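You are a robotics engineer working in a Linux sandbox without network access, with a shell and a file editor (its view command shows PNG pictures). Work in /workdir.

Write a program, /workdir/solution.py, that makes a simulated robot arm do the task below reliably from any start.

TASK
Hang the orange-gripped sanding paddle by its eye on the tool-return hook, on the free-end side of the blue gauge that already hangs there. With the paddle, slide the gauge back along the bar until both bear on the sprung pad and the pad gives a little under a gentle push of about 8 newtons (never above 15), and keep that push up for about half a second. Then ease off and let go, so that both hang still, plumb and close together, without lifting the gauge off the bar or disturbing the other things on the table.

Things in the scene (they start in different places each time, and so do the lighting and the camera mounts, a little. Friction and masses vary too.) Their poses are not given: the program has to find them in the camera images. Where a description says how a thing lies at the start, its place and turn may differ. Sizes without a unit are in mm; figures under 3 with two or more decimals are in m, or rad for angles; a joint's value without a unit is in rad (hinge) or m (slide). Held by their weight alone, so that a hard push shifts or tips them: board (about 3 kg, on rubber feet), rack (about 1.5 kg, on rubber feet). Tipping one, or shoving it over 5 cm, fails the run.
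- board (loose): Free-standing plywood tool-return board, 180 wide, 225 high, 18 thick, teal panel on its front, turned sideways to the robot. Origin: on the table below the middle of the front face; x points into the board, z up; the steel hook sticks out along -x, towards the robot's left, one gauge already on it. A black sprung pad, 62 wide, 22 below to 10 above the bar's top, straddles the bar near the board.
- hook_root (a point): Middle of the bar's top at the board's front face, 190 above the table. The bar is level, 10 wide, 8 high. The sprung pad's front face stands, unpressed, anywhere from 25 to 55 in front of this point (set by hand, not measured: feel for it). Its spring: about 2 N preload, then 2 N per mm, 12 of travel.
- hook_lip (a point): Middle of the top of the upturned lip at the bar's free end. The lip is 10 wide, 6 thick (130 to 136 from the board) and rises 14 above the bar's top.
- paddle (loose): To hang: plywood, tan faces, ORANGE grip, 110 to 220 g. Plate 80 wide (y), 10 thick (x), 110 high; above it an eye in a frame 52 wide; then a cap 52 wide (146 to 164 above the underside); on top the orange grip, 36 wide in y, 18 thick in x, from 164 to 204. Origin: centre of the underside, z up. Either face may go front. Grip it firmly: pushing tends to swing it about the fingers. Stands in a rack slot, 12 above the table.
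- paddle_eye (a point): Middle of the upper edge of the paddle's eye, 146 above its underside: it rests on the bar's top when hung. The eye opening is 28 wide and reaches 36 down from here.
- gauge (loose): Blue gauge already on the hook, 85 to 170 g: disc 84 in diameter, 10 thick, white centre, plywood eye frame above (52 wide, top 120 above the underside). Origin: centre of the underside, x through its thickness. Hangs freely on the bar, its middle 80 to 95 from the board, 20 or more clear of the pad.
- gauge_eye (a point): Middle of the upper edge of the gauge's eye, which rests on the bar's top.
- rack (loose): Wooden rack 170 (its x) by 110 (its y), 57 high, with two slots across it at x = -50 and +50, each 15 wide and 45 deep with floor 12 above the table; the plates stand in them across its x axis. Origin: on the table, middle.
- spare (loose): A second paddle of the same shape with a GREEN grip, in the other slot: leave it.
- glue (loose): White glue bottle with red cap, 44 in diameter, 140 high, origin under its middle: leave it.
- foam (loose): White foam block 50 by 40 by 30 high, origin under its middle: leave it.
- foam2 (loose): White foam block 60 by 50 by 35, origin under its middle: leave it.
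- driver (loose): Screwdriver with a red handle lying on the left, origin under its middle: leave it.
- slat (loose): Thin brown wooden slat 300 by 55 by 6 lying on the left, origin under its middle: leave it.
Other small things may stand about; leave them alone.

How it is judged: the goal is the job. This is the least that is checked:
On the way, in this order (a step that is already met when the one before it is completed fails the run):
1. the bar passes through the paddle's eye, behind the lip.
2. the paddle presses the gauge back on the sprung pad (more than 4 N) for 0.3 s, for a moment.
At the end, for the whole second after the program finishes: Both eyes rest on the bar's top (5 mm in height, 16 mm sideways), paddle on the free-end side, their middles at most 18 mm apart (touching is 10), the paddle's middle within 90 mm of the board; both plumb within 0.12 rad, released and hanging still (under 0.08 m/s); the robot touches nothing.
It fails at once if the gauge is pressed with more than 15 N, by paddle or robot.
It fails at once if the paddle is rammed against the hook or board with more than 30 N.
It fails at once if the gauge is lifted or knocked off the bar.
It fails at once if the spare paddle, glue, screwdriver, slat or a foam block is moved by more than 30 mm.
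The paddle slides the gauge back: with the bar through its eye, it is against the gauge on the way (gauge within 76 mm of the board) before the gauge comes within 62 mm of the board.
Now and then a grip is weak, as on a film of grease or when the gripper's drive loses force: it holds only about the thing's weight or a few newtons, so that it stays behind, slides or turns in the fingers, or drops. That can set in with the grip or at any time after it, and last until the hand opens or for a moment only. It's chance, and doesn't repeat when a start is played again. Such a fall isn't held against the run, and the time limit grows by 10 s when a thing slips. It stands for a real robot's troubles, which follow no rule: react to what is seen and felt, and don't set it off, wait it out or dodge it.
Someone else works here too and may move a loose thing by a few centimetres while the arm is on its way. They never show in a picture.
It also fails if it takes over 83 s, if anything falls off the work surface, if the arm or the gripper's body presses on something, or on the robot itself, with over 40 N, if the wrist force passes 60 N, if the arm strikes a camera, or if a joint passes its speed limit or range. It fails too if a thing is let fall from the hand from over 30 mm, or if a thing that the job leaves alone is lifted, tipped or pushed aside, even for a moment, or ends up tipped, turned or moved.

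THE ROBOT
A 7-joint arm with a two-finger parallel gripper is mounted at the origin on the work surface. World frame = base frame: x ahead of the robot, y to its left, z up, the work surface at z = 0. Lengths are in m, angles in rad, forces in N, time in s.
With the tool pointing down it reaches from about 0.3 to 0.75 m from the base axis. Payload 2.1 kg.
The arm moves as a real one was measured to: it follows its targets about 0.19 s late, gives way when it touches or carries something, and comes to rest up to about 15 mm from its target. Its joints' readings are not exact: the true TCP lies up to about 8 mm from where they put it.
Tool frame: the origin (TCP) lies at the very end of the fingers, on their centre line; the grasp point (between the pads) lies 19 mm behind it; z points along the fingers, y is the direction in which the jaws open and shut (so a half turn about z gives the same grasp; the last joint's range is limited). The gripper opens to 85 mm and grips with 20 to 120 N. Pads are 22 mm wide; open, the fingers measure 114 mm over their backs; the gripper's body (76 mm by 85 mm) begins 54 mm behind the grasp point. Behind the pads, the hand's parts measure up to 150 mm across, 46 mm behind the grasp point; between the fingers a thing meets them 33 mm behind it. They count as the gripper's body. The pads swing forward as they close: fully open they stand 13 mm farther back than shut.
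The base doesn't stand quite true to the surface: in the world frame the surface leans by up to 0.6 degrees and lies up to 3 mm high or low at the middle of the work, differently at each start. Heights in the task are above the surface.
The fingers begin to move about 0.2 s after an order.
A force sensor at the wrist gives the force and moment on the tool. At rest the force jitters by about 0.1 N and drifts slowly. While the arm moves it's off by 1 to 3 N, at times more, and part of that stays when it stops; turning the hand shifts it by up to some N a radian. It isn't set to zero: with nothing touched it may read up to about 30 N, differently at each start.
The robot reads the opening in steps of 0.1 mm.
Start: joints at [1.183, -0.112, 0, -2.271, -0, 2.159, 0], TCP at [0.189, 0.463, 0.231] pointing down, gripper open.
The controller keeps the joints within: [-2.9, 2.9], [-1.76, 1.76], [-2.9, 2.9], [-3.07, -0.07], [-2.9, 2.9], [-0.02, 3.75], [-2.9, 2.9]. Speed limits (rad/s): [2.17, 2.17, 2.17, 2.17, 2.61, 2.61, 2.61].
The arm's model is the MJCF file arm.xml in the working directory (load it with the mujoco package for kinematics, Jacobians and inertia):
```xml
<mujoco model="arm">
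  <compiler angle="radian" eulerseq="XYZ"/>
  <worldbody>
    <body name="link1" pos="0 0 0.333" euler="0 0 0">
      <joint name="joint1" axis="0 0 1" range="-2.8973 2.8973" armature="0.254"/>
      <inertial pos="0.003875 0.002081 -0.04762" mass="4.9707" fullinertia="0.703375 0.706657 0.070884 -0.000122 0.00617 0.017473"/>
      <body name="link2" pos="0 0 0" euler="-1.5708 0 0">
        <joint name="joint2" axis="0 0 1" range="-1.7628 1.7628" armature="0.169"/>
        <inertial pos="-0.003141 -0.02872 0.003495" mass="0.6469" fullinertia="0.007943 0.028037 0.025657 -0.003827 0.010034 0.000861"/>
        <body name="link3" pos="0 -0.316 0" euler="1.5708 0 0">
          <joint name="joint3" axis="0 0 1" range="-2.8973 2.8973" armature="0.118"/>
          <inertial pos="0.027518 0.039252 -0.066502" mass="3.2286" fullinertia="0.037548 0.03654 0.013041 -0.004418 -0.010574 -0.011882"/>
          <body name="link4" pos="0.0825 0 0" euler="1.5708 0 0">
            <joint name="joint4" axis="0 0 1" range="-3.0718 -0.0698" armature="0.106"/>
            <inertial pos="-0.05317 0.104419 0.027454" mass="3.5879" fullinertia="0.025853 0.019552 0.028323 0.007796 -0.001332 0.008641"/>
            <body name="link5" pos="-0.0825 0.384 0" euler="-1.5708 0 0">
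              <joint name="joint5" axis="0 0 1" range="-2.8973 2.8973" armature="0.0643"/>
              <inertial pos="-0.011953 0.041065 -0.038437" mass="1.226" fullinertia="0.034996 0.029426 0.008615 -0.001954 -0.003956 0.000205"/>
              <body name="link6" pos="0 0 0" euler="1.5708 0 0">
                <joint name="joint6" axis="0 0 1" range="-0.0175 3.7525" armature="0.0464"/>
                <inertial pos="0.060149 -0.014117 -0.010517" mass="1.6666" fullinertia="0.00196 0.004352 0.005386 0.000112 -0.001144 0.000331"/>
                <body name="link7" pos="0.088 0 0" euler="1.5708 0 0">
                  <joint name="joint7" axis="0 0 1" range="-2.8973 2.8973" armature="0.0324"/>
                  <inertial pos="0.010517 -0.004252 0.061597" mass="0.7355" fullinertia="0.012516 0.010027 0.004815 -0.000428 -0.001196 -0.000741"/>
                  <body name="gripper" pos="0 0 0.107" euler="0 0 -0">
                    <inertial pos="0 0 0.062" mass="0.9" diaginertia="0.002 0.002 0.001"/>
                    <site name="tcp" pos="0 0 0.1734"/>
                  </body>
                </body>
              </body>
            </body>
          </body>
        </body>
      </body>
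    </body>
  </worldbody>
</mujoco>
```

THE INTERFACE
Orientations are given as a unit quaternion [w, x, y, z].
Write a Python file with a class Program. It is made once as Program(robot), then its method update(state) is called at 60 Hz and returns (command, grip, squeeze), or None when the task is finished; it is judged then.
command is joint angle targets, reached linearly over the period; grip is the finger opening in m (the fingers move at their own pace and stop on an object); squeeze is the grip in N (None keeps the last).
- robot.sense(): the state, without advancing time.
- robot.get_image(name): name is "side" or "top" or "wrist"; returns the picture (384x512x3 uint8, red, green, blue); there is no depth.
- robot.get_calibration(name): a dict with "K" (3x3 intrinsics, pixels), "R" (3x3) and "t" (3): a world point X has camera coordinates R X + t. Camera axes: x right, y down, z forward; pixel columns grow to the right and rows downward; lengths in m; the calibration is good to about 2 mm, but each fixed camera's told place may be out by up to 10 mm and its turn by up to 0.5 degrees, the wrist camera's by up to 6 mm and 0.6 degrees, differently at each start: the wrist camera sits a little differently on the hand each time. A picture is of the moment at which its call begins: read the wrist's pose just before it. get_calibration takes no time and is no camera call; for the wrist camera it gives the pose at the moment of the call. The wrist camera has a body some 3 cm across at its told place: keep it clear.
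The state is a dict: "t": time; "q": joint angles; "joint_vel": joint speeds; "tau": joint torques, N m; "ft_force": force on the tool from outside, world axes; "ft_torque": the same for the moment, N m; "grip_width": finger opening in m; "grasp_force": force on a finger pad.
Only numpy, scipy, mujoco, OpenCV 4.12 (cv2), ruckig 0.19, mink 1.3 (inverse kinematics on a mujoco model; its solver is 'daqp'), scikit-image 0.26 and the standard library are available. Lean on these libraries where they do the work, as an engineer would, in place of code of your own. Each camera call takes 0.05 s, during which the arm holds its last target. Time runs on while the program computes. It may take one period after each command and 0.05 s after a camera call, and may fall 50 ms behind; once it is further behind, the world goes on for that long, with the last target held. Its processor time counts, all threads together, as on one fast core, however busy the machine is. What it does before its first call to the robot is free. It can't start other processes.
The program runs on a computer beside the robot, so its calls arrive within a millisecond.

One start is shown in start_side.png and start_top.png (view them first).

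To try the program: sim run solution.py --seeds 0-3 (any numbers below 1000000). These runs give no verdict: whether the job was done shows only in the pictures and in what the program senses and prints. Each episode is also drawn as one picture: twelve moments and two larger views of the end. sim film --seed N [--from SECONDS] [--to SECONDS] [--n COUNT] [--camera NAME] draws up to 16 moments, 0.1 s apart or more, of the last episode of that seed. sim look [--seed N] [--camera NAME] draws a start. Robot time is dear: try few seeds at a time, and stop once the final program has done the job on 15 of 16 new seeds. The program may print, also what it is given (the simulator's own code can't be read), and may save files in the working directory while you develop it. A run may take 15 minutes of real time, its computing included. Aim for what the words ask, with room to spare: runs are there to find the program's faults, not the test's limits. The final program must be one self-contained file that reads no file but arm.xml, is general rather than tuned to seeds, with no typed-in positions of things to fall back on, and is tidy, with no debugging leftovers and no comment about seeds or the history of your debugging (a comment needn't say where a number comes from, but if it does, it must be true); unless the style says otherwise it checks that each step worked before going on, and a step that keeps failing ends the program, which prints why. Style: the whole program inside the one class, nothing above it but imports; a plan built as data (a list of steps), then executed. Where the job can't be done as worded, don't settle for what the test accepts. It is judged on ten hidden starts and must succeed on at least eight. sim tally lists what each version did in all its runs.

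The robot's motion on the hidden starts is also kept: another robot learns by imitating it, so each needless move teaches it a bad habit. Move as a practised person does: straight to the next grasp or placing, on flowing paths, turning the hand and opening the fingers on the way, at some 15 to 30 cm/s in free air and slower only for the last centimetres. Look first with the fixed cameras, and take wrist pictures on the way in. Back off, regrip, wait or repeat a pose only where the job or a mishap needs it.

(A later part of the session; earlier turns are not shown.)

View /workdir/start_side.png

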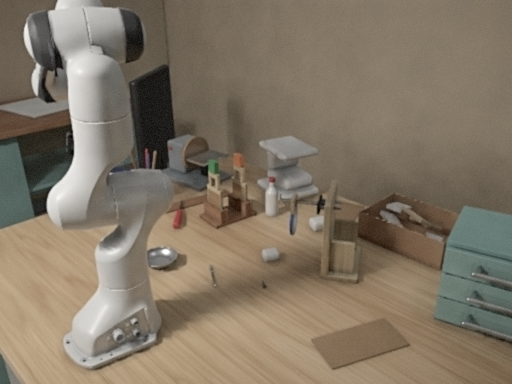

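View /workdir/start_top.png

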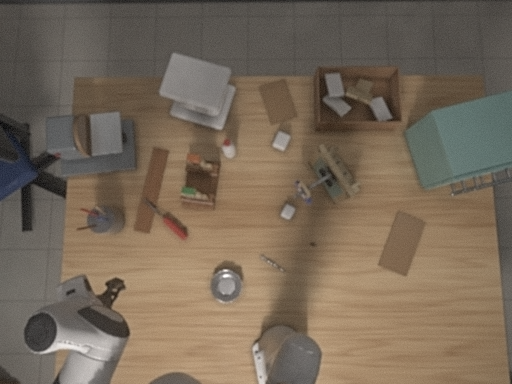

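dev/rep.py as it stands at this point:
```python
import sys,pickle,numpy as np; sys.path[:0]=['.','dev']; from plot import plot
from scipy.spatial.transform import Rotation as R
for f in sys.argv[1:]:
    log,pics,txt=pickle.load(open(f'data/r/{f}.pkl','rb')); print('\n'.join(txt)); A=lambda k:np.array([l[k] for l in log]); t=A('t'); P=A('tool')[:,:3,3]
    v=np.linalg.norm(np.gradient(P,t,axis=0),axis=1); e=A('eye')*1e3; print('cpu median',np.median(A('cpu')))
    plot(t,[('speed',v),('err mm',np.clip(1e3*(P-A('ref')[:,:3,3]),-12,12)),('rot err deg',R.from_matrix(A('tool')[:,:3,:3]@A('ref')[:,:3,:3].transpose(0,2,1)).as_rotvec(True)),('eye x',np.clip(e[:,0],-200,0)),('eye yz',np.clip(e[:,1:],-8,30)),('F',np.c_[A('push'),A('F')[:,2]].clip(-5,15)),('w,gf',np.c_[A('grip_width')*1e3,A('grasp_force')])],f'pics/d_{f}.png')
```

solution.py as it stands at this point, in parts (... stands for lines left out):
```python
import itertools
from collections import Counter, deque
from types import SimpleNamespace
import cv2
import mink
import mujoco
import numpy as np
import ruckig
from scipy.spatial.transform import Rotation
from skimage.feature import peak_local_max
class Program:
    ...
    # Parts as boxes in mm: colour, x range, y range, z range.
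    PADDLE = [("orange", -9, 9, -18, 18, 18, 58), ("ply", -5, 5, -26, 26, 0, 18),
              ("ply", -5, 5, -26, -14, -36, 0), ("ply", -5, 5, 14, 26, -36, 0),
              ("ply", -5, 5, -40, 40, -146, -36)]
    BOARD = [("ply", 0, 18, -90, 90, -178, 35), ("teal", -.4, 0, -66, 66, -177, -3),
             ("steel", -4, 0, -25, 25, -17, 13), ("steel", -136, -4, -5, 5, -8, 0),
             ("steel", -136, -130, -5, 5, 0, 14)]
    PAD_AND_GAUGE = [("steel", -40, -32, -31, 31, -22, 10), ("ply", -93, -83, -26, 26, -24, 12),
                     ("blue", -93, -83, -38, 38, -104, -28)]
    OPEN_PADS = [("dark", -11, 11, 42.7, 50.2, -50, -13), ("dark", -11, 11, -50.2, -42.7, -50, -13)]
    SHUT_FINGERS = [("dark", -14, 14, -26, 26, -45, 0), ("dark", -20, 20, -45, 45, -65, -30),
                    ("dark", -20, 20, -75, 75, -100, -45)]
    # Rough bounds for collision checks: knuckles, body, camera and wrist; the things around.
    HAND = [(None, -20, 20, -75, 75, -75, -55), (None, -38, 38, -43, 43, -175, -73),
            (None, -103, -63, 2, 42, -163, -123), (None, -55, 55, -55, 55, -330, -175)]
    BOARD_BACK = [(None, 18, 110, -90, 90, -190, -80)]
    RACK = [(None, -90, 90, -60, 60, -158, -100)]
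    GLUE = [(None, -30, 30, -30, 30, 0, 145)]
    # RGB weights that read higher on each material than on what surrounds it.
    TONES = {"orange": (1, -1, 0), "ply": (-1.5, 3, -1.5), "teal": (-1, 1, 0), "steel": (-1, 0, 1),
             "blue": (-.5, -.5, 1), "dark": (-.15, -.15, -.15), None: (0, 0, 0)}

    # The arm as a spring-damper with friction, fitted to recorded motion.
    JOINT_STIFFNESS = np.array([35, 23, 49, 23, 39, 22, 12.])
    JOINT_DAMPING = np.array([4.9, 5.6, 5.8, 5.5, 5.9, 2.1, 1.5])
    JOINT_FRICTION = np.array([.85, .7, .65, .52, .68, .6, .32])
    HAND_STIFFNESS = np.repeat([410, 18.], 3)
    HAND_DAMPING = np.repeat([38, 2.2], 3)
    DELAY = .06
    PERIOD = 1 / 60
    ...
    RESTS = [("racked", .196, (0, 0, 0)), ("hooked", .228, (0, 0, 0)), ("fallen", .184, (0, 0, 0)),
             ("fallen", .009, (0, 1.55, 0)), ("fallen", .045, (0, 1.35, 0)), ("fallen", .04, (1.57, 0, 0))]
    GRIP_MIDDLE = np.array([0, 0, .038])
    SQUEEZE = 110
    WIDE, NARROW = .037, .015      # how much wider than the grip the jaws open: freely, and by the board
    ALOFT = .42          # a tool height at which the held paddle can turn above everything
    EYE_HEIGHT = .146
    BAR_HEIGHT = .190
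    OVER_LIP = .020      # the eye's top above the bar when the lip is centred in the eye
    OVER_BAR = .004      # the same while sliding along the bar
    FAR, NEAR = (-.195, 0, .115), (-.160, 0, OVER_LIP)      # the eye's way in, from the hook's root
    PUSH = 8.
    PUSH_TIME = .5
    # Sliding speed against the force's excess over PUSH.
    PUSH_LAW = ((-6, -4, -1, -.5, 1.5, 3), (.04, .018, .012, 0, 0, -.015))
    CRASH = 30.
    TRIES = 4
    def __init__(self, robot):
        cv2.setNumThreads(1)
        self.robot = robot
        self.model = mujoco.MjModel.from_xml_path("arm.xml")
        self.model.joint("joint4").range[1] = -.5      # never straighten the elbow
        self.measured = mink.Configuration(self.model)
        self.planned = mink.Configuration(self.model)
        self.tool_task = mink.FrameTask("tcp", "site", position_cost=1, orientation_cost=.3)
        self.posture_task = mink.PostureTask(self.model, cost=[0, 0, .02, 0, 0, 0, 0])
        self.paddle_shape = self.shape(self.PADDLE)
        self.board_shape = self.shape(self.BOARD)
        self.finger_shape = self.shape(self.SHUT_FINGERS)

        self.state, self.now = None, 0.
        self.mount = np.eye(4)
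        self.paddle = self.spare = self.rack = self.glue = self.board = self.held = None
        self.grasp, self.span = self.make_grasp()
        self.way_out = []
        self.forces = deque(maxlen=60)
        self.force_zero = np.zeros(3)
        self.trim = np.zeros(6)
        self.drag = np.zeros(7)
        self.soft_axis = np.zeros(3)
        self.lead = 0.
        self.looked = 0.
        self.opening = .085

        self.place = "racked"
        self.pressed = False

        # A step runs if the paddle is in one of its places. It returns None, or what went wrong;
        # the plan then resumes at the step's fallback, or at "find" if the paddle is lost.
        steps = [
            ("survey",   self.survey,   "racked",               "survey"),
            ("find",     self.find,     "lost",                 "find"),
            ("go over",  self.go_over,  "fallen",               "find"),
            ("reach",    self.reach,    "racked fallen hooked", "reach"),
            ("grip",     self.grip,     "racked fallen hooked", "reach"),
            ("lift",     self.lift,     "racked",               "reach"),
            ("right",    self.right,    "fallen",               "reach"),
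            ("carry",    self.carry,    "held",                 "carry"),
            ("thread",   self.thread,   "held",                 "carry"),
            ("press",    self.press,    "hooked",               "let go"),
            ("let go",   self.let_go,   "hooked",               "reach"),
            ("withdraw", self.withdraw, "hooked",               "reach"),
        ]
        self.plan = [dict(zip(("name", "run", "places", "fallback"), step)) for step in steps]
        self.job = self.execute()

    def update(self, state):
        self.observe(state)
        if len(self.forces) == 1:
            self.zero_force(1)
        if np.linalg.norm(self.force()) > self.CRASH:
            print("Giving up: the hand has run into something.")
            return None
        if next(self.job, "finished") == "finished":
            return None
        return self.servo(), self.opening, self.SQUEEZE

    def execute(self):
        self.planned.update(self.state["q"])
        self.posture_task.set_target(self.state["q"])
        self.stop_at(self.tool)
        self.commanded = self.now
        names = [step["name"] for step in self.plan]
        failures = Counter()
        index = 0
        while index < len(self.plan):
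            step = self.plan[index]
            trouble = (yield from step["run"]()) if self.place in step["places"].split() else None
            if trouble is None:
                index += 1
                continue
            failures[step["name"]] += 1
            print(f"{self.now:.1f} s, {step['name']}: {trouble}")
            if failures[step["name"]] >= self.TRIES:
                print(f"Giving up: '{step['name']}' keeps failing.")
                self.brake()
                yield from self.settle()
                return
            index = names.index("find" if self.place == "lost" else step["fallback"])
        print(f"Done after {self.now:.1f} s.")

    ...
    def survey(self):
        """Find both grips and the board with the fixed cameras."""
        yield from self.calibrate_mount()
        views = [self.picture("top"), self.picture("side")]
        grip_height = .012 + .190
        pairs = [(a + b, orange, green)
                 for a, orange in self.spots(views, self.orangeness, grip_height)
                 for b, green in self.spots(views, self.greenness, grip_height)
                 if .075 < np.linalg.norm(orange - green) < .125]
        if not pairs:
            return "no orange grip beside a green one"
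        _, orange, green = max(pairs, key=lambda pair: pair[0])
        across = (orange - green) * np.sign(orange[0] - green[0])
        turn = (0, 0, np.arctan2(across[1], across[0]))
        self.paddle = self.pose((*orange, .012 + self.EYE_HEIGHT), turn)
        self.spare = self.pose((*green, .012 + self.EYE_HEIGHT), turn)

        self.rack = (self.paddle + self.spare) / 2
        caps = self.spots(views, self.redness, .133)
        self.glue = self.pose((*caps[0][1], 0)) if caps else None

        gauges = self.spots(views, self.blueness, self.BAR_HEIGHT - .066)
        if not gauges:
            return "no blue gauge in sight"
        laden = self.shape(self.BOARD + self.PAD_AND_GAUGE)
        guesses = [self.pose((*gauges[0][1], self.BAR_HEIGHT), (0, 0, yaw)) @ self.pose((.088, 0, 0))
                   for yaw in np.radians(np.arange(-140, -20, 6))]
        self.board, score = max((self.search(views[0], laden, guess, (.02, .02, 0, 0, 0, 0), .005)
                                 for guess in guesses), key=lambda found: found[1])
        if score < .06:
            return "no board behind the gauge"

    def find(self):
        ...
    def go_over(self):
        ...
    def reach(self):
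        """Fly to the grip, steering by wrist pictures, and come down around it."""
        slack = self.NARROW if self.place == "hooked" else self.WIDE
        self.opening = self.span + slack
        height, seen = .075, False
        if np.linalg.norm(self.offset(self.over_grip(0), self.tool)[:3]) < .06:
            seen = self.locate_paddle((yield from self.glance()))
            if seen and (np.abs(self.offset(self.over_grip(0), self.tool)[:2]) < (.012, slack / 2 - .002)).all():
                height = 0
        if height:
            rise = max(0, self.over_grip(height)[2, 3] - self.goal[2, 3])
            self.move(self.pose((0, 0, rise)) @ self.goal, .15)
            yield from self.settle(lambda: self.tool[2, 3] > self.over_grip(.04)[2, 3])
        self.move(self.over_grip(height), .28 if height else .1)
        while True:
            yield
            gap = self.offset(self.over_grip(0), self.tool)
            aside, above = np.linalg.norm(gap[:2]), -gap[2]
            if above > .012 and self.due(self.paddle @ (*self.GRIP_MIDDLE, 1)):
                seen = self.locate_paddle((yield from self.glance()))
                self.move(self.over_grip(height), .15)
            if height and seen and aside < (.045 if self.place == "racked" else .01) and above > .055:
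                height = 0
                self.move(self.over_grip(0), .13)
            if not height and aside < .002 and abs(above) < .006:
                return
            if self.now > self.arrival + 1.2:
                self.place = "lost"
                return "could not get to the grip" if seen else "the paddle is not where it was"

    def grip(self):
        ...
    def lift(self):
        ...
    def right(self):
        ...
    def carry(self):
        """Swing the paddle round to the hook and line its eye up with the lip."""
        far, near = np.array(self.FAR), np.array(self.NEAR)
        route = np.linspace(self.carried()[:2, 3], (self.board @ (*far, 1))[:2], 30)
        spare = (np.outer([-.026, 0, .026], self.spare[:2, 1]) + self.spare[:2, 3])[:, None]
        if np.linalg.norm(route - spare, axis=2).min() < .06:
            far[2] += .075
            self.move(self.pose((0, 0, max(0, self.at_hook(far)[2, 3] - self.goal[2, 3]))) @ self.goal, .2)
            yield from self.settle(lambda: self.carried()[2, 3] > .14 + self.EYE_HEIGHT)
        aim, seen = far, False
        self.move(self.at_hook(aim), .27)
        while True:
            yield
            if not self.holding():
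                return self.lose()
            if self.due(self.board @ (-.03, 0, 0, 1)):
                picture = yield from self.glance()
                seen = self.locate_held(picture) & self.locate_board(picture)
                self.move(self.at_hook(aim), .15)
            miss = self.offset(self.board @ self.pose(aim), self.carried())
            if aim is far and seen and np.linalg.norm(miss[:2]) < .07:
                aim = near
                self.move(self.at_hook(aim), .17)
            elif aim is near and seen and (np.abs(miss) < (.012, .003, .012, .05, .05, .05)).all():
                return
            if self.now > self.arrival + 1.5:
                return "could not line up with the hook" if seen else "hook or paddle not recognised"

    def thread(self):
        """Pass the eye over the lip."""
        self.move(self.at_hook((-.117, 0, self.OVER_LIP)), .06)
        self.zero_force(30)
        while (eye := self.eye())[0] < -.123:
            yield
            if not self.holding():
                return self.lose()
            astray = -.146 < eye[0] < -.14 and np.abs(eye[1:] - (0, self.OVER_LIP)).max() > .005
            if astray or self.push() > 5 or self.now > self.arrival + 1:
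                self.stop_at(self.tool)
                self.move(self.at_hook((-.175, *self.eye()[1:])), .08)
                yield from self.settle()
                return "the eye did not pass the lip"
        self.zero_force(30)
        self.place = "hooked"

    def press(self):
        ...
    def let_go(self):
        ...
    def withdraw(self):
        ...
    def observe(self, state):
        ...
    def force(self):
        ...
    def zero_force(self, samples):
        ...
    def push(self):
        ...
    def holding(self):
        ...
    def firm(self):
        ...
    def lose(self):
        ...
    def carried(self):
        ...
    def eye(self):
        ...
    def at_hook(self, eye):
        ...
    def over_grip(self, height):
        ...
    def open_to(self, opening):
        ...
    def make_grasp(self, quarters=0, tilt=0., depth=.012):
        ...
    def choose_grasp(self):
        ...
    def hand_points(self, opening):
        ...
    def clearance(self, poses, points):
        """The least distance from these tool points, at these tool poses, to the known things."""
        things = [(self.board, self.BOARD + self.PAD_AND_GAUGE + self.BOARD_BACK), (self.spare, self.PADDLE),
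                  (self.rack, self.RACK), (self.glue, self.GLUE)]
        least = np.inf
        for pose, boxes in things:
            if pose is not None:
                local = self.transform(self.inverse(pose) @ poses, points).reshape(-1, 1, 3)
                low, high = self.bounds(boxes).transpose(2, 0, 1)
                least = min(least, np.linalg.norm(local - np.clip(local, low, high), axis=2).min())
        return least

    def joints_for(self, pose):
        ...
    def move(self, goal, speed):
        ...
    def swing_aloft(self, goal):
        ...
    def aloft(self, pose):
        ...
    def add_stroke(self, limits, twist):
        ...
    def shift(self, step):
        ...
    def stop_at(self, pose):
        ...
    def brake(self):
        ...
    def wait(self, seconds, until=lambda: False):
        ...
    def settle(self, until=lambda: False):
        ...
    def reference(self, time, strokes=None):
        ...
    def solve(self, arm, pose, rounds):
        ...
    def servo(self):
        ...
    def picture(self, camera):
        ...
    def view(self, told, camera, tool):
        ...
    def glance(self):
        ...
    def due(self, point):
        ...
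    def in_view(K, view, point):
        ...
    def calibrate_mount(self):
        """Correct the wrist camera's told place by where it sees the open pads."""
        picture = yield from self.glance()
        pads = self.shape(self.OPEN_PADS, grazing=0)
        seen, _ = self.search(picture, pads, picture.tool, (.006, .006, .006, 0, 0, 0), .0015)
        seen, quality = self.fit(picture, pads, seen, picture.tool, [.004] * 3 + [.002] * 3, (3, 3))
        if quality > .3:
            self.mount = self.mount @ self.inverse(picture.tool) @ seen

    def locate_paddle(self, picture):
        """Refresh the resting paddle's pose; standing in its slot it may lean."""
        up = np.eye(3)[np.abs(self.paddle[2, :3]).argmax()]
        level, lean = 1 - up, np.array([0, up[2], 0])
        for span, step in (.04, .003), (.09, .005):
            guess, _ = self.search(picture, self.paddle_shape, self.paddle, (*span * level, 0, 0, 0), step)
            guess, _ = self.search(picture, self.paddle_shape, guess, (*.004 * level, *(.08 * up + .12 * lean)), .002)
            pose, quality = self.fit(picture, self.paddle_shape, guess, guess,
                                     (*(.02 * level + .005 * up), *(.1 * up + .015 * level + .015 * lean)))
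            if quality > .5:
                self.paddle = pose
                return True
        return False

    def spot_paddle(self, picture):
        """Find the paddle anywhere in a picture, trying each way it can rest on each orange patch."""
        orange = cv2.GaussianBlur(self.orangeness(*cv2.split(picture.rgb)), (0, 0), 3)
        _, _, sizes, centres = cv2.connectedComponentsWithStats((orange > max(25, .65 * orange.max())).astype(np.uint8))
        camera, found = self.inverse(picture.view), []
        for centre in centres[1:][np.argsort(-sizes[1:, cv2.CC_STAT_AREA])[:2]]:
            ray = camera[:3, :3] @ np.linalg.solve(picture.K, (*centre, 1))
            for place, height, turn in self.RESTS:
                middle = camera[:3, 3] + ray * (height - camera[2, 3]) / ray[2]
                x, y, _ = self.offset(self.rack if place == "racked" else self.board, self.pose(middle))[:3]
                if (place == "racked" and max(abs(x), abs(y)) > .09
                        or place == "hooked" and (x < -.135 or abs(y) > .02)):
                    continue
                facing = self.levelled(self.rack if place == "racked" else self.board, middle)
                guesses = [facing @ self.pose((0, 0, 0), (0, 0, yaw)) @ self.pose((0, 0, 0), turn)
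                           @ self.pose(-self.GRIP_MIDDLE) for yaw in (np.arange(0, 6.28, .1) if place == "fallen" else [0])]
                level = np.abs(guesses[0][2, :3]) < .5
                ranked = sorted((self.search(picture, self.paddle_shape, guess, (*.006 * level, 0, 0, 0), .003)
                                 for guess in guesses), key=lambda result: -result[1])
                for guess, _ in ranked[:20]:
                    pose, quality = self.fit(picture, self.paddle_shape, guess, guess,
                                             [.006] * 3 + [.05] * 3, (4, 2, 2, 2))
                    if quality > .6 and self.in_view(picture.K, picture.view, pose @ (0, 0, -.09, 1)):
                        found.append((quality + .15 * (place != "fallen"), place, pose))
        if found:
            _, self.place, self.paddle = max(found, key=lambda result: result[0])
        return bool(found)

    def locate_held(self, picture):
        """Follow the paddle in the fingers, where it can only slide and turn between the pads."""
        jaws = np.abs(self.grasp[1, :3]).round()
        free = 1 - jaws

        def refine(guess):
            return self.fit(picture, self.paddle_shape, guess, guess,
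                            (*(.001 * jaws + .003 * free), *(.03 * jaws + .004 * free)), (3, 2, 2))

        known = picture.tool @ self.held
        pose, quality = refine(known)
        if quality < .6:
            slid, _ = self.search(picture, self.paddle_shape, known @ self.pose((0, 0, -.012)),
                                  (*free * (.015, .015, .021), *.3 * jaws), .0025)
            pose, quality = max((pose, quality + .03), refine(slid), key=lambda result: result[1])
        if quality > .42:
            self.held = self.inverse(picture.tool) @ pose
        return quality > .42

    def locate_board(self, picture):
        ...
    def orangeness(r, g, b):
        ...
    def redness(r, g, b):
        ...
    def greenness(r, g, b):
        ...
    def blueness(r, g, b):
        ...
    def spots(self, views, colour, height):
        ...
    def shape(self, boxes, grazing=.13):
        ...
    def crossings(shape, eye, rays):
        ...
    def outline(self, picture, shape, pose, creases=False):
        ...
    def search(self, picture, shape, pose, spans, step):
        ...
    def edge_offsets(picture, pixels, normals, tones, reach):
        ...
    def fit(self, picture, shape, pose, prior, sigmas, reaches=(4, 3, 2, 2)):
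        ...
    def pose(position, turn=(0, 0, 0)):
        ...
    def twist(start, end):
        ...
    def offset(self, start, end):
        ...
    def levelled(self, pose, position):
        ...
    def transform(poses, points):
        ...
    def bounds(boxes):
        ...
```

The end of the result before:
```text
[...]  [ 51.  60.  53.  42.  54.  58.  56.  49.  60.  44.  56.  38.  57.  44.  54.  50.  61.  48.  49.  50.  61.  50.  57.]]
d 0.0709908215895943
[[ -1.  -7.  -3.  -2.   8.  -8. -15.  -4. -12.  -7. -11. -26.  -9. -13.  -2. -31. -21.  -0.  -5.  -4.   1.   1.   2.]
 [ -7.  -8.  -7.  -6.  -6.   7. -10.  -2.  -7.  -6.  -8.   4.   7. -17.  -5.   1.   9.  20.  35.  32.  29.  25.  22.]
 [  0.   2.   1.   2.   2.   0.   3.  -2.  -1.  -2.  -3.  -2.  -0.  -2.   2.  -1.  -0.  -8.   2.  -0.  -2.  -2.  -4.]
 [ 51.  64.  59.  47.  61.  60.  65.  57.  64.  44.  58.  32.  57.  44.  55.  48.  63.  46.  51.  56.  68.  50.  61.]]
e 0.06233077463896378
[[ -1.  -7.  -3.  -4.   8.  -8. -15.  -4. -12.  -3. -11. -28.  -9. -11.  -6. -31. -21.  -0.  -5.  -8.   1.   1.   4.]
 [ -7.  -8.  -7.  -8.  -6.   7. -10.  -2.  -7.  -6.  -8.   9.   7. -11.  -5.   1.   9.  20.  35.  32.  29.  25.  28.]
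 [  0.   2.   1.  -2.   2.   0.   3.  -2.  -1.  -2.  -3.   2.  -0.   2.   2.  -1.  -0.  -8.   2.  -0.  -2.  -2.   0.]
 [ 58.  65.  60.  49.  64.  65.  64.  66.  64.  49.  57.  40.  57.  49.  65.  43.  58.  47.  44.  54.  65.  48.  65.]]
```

```bash
cd /workdir; python - <<'E'
s=open('solution.py').read()
def rep(a,b):
    global s
    assert s.count(a)==1,(a,s.count(a)); s=s.replace(a,b)
def between(a,b,new):
    global s
    i=s.index(a); j=s.index(b,i); s=s[:i]+new+s[j:]
between("    PAD_AND_GAUGE =","    OPEN_PADS",'''    SPARE = [("green", *PADDLE[0][1:]), *PADDLE[1:]]
    BOARD_FROM_ABOVE = [("bright", 0, 18, y, y + 60, 34, 35) for y in (-90, -30, 30)] + [BOARD[1], BOARD[3]]
''')
rep("    BOARD_BACK = [(None, 18, 110, -90, 90, -190, -80)]\n",'''    BOARD_FITTINGS = [(None, 18, 110, -90, 90, -190, -80), (None, -55, 0, -31, 31, -22, 10),
                      (None, -100, -75, -42, 42, -110, 12)]
''')
rep("self.BOARD + self.PAD_AND_GAUGE + self.BOARD_BACK), (self.spare, self.PADDLE)","self.BOARD + self.BOARD_FITTINGS), (self.spare, self.SPARE)")
between("    TONES = {","\n    # The arm as",'''    TONES = {"orange": (1, -1, 0), "green": (-1, 1, 0), "teal": (-1, 1, 0), "ply": (-1.5, 3, -1.5),
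             "steel": (-1, 0, 1), "bright": (0, .9, -.3), "dark": (-.15, -.15, -.15), None: (0, 0, 0)}
''')
rep("        self.board_shape = self.shape(self.BOARD)\n","        self.spare_shape = self.shape(self.SPARE)\n        self.board_shape = self.shape(self.BOARD)\n")
rep("self.paddle = self.spare = self.rack = self.glue = self.board = self.held = None","self.paddle = self.spare = self.rack = self.glue = self.board = self.held = None\n        self.spare_slot = None")
between("        self.paddle = self.pose((*orange","        caps =",'''        self.paddle = self.pose((*orange, .012 + self.EYE_HEIGHT), turn)
        self.spare_slot = np.copysign(.1, green[0] - orange[0])
        self.place_rack()
''')
between("        laden = self.shape","    def find(",'''        outline = self.shape(self.BOARD_FROM_ABOVE)
        guesses = [self.pose((*gauges[0][1], self.BAR_HEIGHT), (0, 0, yaw)) @ self.pose((.088, 0, 0))
                   for yaw in np.radians(np.arange(-140, -20, 4))]
        self.board, score = max((self.search(views[0], outline, guess, (.028, .04, 0, 0, 0, 0), .004)
                                 for guess in guesses), key=lambda found: found[1])
        if score < .2:
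            return "no board behind the gauge"

''')
rep('''                seen = self.locate_paddle((yield from self.glance()))
                self.move(self.over_grip(height), .15)
''','''                picture = yield from self.glance()
                seen = self.locate_paddle(picture)
                self.move(self.over_grip(height), .15)
                if seen and self.place == "racked" and above > .04:
                    self.place_rack(picture)
''')
between("    def locate_paddle(self","    def spot_paddle",'''    def locate(self, picture, shape, pose, span, step):
        """A resting paddle's pose within a span of where it was, or None. In its slot it may lean."""
        up = np.eye(3)[np.abs(pose[2, :3]).argmax()]
        level, lean = 1 - up, np.array([0, up[2], 0])
        pose, _ = self.search(picture, shape, pose, (*span * level, 0, 0, 0), step)
        pose, _ = self.search(picture, shape, pose, (*.004 * level, *(.08 * up + .12 * lean)), .002)
        pose, quality = self.fit(picture, shape, pose, pose,
                                 (*(.02 * level + .005 * up), *(.1 * up + .015 * level + .015 * lean)))
        return pose if quality > .5 else None

    def locate_paddle(self, picture):
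        """Refresh the paddle's pose, searching wider if it is not about where it was."""
        for span, step in (.04, .003), (.09, .005):
            if (pose := self.locate(picture, self.paddle_shape, self.paddle, span, step)) is not None:
                self.paddle = pose
                return True
        return False

    def place_rack(self, picture=None):
        """Place the rack and the spare by the racked paddle, and the spare exactly if it shows."""
        upright = self.levelled(self.paddle, self.paddle[:3, 3])
        self.rack, self.spare = (upright @ self.pose((share * self.spare_slot, 0, 0)) for share in (.5, 1))
        if picture and (pose := self.locate(picture, self.spare_shape, self.spare, .024, .003)) is not None:
            self.spare = pose

''')
between("        far, near = np.array(self.FAR)","    def thread(",'''        far, near, blend = self.way_in()
        if far[2] > self.FAR[2]:
            self.move(self.pose((0, 0, max(0, self.at_hook(far)[2, 3] - self.goal[2, 3]))) @ self.goal, .2)
            yield from self.settle(lambda: self.carried()[2, 3] > .14 + self.EYE_HEIGHT)
        self.move(self.at_hook(far), .27)
        height, descending, seen = far[2], False, False
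        while True:
            yield
            if not self.holding():
                return self.lose()
            if self.due(self.board @ (-.03, 0, 0, 1)):
                picture = yield from self.glance()
                seen = self.locate_held(picture) & self.locate_board(picture)
                if not descending:
                    far, near, blend = self.way_in()
                    far[2] = height = max(height, far[2])
                self.move(self.at_hook(near if descending else far), .15)
            miss = self.offset(self.board @ self.pose(near if descending else far), self.carried())
            if seen and not descending and np.linalg.norm(miss[:2]) + .04 * abs(miss[5]) < blend:
                descending = True
                self.move(self.at_hook(near), min(.17, .08 + 3 * blend))
            elif seen and descending and (np.abs(miss) < (.012, .003, min(.012, blend), .05, .05, .05)).all():
                return
            if self.now > self.arrival + 1.5:
                return "could not line up with the hook" if seen else "hook or paddle not recognised"

    def way_in(self):
        """The eye's way to the hook: a high point, a point before the lip, and how early to blend
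        from one to the other. A spare in the way is flown over; if it stands right before the
        hook, the paddle comes straight down the middle of the gap."""
        far, near, blend = np.array(self.FAR), np.array(self.NEAR), .08
        edge = np.linspace((0, -.04, -.05), (0, .04, -.05), 9)
        spare = self.transform((self.inverse(self.board) @ self.spare)[None], edge)[0, :, :2]
        ahead = spare[(np.abs(spare[:, 1]) < .065) & (spare[:, 0] > far[0] - .02), 0]
        if len(ahead):
            far[0] = near[0] = max(near[0], (ahead.max() - self.LIP_TIP) / 2)
            blend = .003
        route = np.linspace(self.eye()[:2], far[:2], 30)
        if len(ahead) or np.linalg.norm(route - spare[2:7, None], axis=2).min() < .07:
            far[2] += .08
        return far, near, blend

''')
rep("    OVER_LIP = .020 ","    LIP_TIP = .136\n    OVER_LIP = .020 ")
rep("self.move(self.at_hook((-.175, *self.eye()[1:])), .08)","self.move(self.at_hook((self.way_in()[1][0], *self.eye()[1:])), .08)")
rep('''            step = self.plan[index]
''','''            step = self.plan[index]
            self.arrival = max(self.arrival, self.now)
''')
open('solution.py','w').write(s)
s=open('dev/run.py').read()
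s=s.replace("    def locate_held","    def place_rack(s,p=None):\n        super().place_rack(p)\n        if p: s.say('   spare',round(s.lastq,2),show(np.linalg.inv(s.paddle)@s.spare))\n    def locate_held")
s=s.replace("    def update(","    def way_in(s):\n        r=super().way_in(); s.say('   way',r,'spare',show(np.linalg.inv(s.board)@s.spare)); return r\n    def update(")
open('dev/run.py','w').write(s)
E
OMP_NUM_THREADS=1 python dev/t7.py | awk '{printf "%s %s %s; ", $1,$2,$5}'; sim run dev/run.py --seeds 102,104,229,227 | grep -v drawn;  python dev/rep.py 6243 | cut -c1-170
```

View /workdir/pics/z.png

View /workdir/pics/d_6243.png

```text
s/10084 None -60; s/11783 None -80; s/3647 None -72; s/4395 None -76; s/4671 None -80; s/5525 None -80; s/5531 None -68; s/5641 None -68; s/5672 None -68; s/5813 None -68; s/5854 None -60; s/5862 None -84; s/6054 None -68; s/6074 None -68; s/6487 None -80; s/6731 None -60; s/6736 None -76; s/6832 None -68; s/7496 None -60; s/7913 None -68; s/8210 None -60; s/8827 None -80; s/8829 None -76; s/8839 None -76; s/8882 None -64; s/9303 None -80; s/9355 None -80; s/9364 None -64; s/9488 None -76; s/9545 None -84; s/9768 None -56; s/9855 None -80; r/4010 None -64; r/4934 None -80; r/5130 None -64; r/5329 None -84; r/5596 None -84; r/5611 None -84; r/6243 None -84; r/6918 None -88; r/7331 None -72; r/7512 None -80; r/7596 None -76; r/7634 None -72; r/8156 None -84; r/8352 None -72; r/8691 None -60; r/8826 None -64; r/9055 None -84; r/9222 None -72; r/9469 None -60; r/9567 None -72; seed 102: ran (14.52 s, 0.12 s of it while the program computed)
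  peaks (forces smoothed over 0.04 s; joint_speed as a share of its limit): {'wrist_N': 7.98, 'joint_speed': 0.41}
  printed:
    Done after 13.2 s.
    id 7596
seed 104: ran (16.31 s, 0.23 s of it while the program computed)
  peaks (forces smoothed over 0.04 s; joint_speed as a share of its limit): {'wrist_N': 7.76, 'joint_speed': 0.54}
  printed:
    Done after 14.9 s.
    id 6243
seed 229: ran (14.66 s, 0.12 s of it while the program computed)
  peaks (forces smoothed over 0.04 s; joint_speed as a share of its limit): {'wrist_N': 7.69, 'joint_speed': 0.5}
  printed:
    Done after 13.3 s.
    id 11783
seed 227: ran (13.94 s, 0.12 s of it while the program computed)
  peaks (forces smoothed over 0.04 s; joint_speed as a share of its limit): {'wrist_N': 7.6, 'joint_speed': 0.51}
  printed:
    Done after 12.6 s.
    id 6736
4 run
0.00 STEP survey
0.17 STEP reach
1.62    paddle True [0.65] [479.0, 85.8, 162.1, -0.1, -0.8, -4.5] 18ms
1.62    spare 0.24 [100.0, 0.0, -1.5, 0.1, 0.8, 0.0]
1.93    paddle True [0.76] [479.6, 84.1, 159.0, -0.1, 0.0, -3.7] 22ms
1.93    spare 0.49 [100.0, -0.0, 0.0, 0.1, -0.0, -0.0]
2.25    paddle True [0.84] [479.2, 83.8, 159.0, -0.2, -0.1, -3.1] 11ms
2.25    spare 0.52 [103.2, 0.1, -2.1, 0.3, -1.9, 0.5]
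2.57    paddle True [0.64] [479.4, 84.0, 158.7, -0.1, -0.3, -4.2] 19ms
2.57    spare 0.58 [101.8, 2.0, -1.9, 0.3, -1.2, -0.2]
2.88    paddle True [0.63] [479.2, 85.1, 158.5, 0.0, -0.3, -3.9] 21ms
3.12 STEP grip
3.58 STEP lift
4.03    held   True [0.58, 0.59] [1.0, -0.1, 26.1, -179.9, -0.1, 90.0] 42ms
4.37 STEP carry
4.37    way (array([-0.13810777,  0.        ,  0.195     ]), array([-0.13810777,  0.        ,  0.02      ]), 0.003) spare [-179.6, 43.1, -32.7, 0.2, -1.5, 79.7]
5.07    held   True [0.63] [0.7, -0.1, 26.1, 179.7, -0.1, 90.0] 4ms
5.07    board  True [0.66] [573.1, -117.7, 191.4, 0.3, -0.4, -83.2] 23ms
5.07    way (array([-0.14559163,  0.        ,  0.195     ]), array([-0.14559163,  0.        ,  0.02      ]), 0.003) spare [-194.2, 30.8, -32.9, 0.5, -1.1, 78.9]
5.38    held   True [0.64] [0.5, -0.2, 26.2, 179.4, -0.2, 90.0] 3ms
5.38    board  True [0.67] [574.2, -118.8, 187.6, 0.1, -0.2, -83.1] 23ms
5.38    way (array([-0.14605591,  0.        ,  0.195     ]), array([-0.14605591,  0.        ,  0.02      ]), 0.003) spare [-195.3, 30.5, -29.7, 0.4, -1.3, 78.8]
5.70    held   True [0.7] [0.8, -0.4, 26.6, 179.2, -0.2, 90.1] 1ms
5.70    board  True [0.74] [573.9, -117.9, 188.4, 0.2, 0.0, -83.1] 27ms
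5.70    way (array([-0.14541939,  0.        ,  0.195     ]), array([-0.14541939,  0.        ,  0.02      ]), 0.003) spare [-194.2, 30.6, -31.3, 0.1, -1.3, 78.8]
6.02    held   True [0.71] [0.9, -0.5, 26.7, 179.2, -0.2, 90.0] 2ms
6.02    board  True [0.71] [574.2, -117.5, 188.9, 0.3, -0.0, -83.1] 22ms
6.02    way (array([-0.14523845,  0.        ,  0.195     ]), array([-0.14523845,  0.        ,  0.02      ]), 0.003) spare [-193.8, 30.2, -31.8, 0.1, -1.2, 78.8]
6.33    held   True [0.66] [0.7, -0.4, 26.2, 179.3, -0.3, 90.0] 3ms
6.33    board  True [0.67] [575.0, -118.1, 186.9, 0.2, 0.1, -83.1] 27ms
6.65    held   True [0.67] [0.6, -0.4, 26.0, 179.4, -0.3, 90.0] 1ms
6.65    board  True [0.64] [574.7, -117.7, 187.5, 0.2, 0.1, -83.1] 19ms
6.97    held   True [0.66] [0.1, -0.3, 24.8, 179.5, -0.4, 90.0] 4ms
6.97    board  True [0.64] [574.6, -117.2, 187.6, 0.2, 0.4, -83.0] 19ms
7.28    held   True [0.66] [0.6, -0.4, 26.1, 179.4, -0.3, 90.0] 6ms
7.28    board  True [0.61] [574.4, -116.6, 188.2, 0.2, 0.6, -83.0] 26ms
7.60    held   True [0.62] [0.6, -0.4, 26.2, 179.4, -0.3, 89.9] 2ms
7.60    board  True [0.7] [573.9, -115.3, 190.4, 0.4, 0.1, -82.8] 19ms
7.92    held   True [0.68] [0.6, -0.5, 26.2, 179.4, -0.3, 89.9] 1ms
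7.92    board  True [0.67] [573.9, -115.3, 190.1, 0.5, -0.2, -82.9] 24ms
8.25    held   True [0.69] [0.6, -0.4, 26.2, 179.4, -0.3, 89.8] 3ms
8.25    board  True [0.71] [574.2, -114.6, 190.3, 0.4, -0.3, -82.9] 19ms
8.42 STEP thread
9.03 STEP press
12.87 STEP let go
13.87 STEP withdraw
14.92    paddle True [0.74] [566.8, -55.4, 188.6, 0.4, -0.1, -83.2] 15ms
14.92 mount [2.4, 0.3, -2.8, 0.0, -0.0, 0.0]
cpu median 0.0005424919999996725
```

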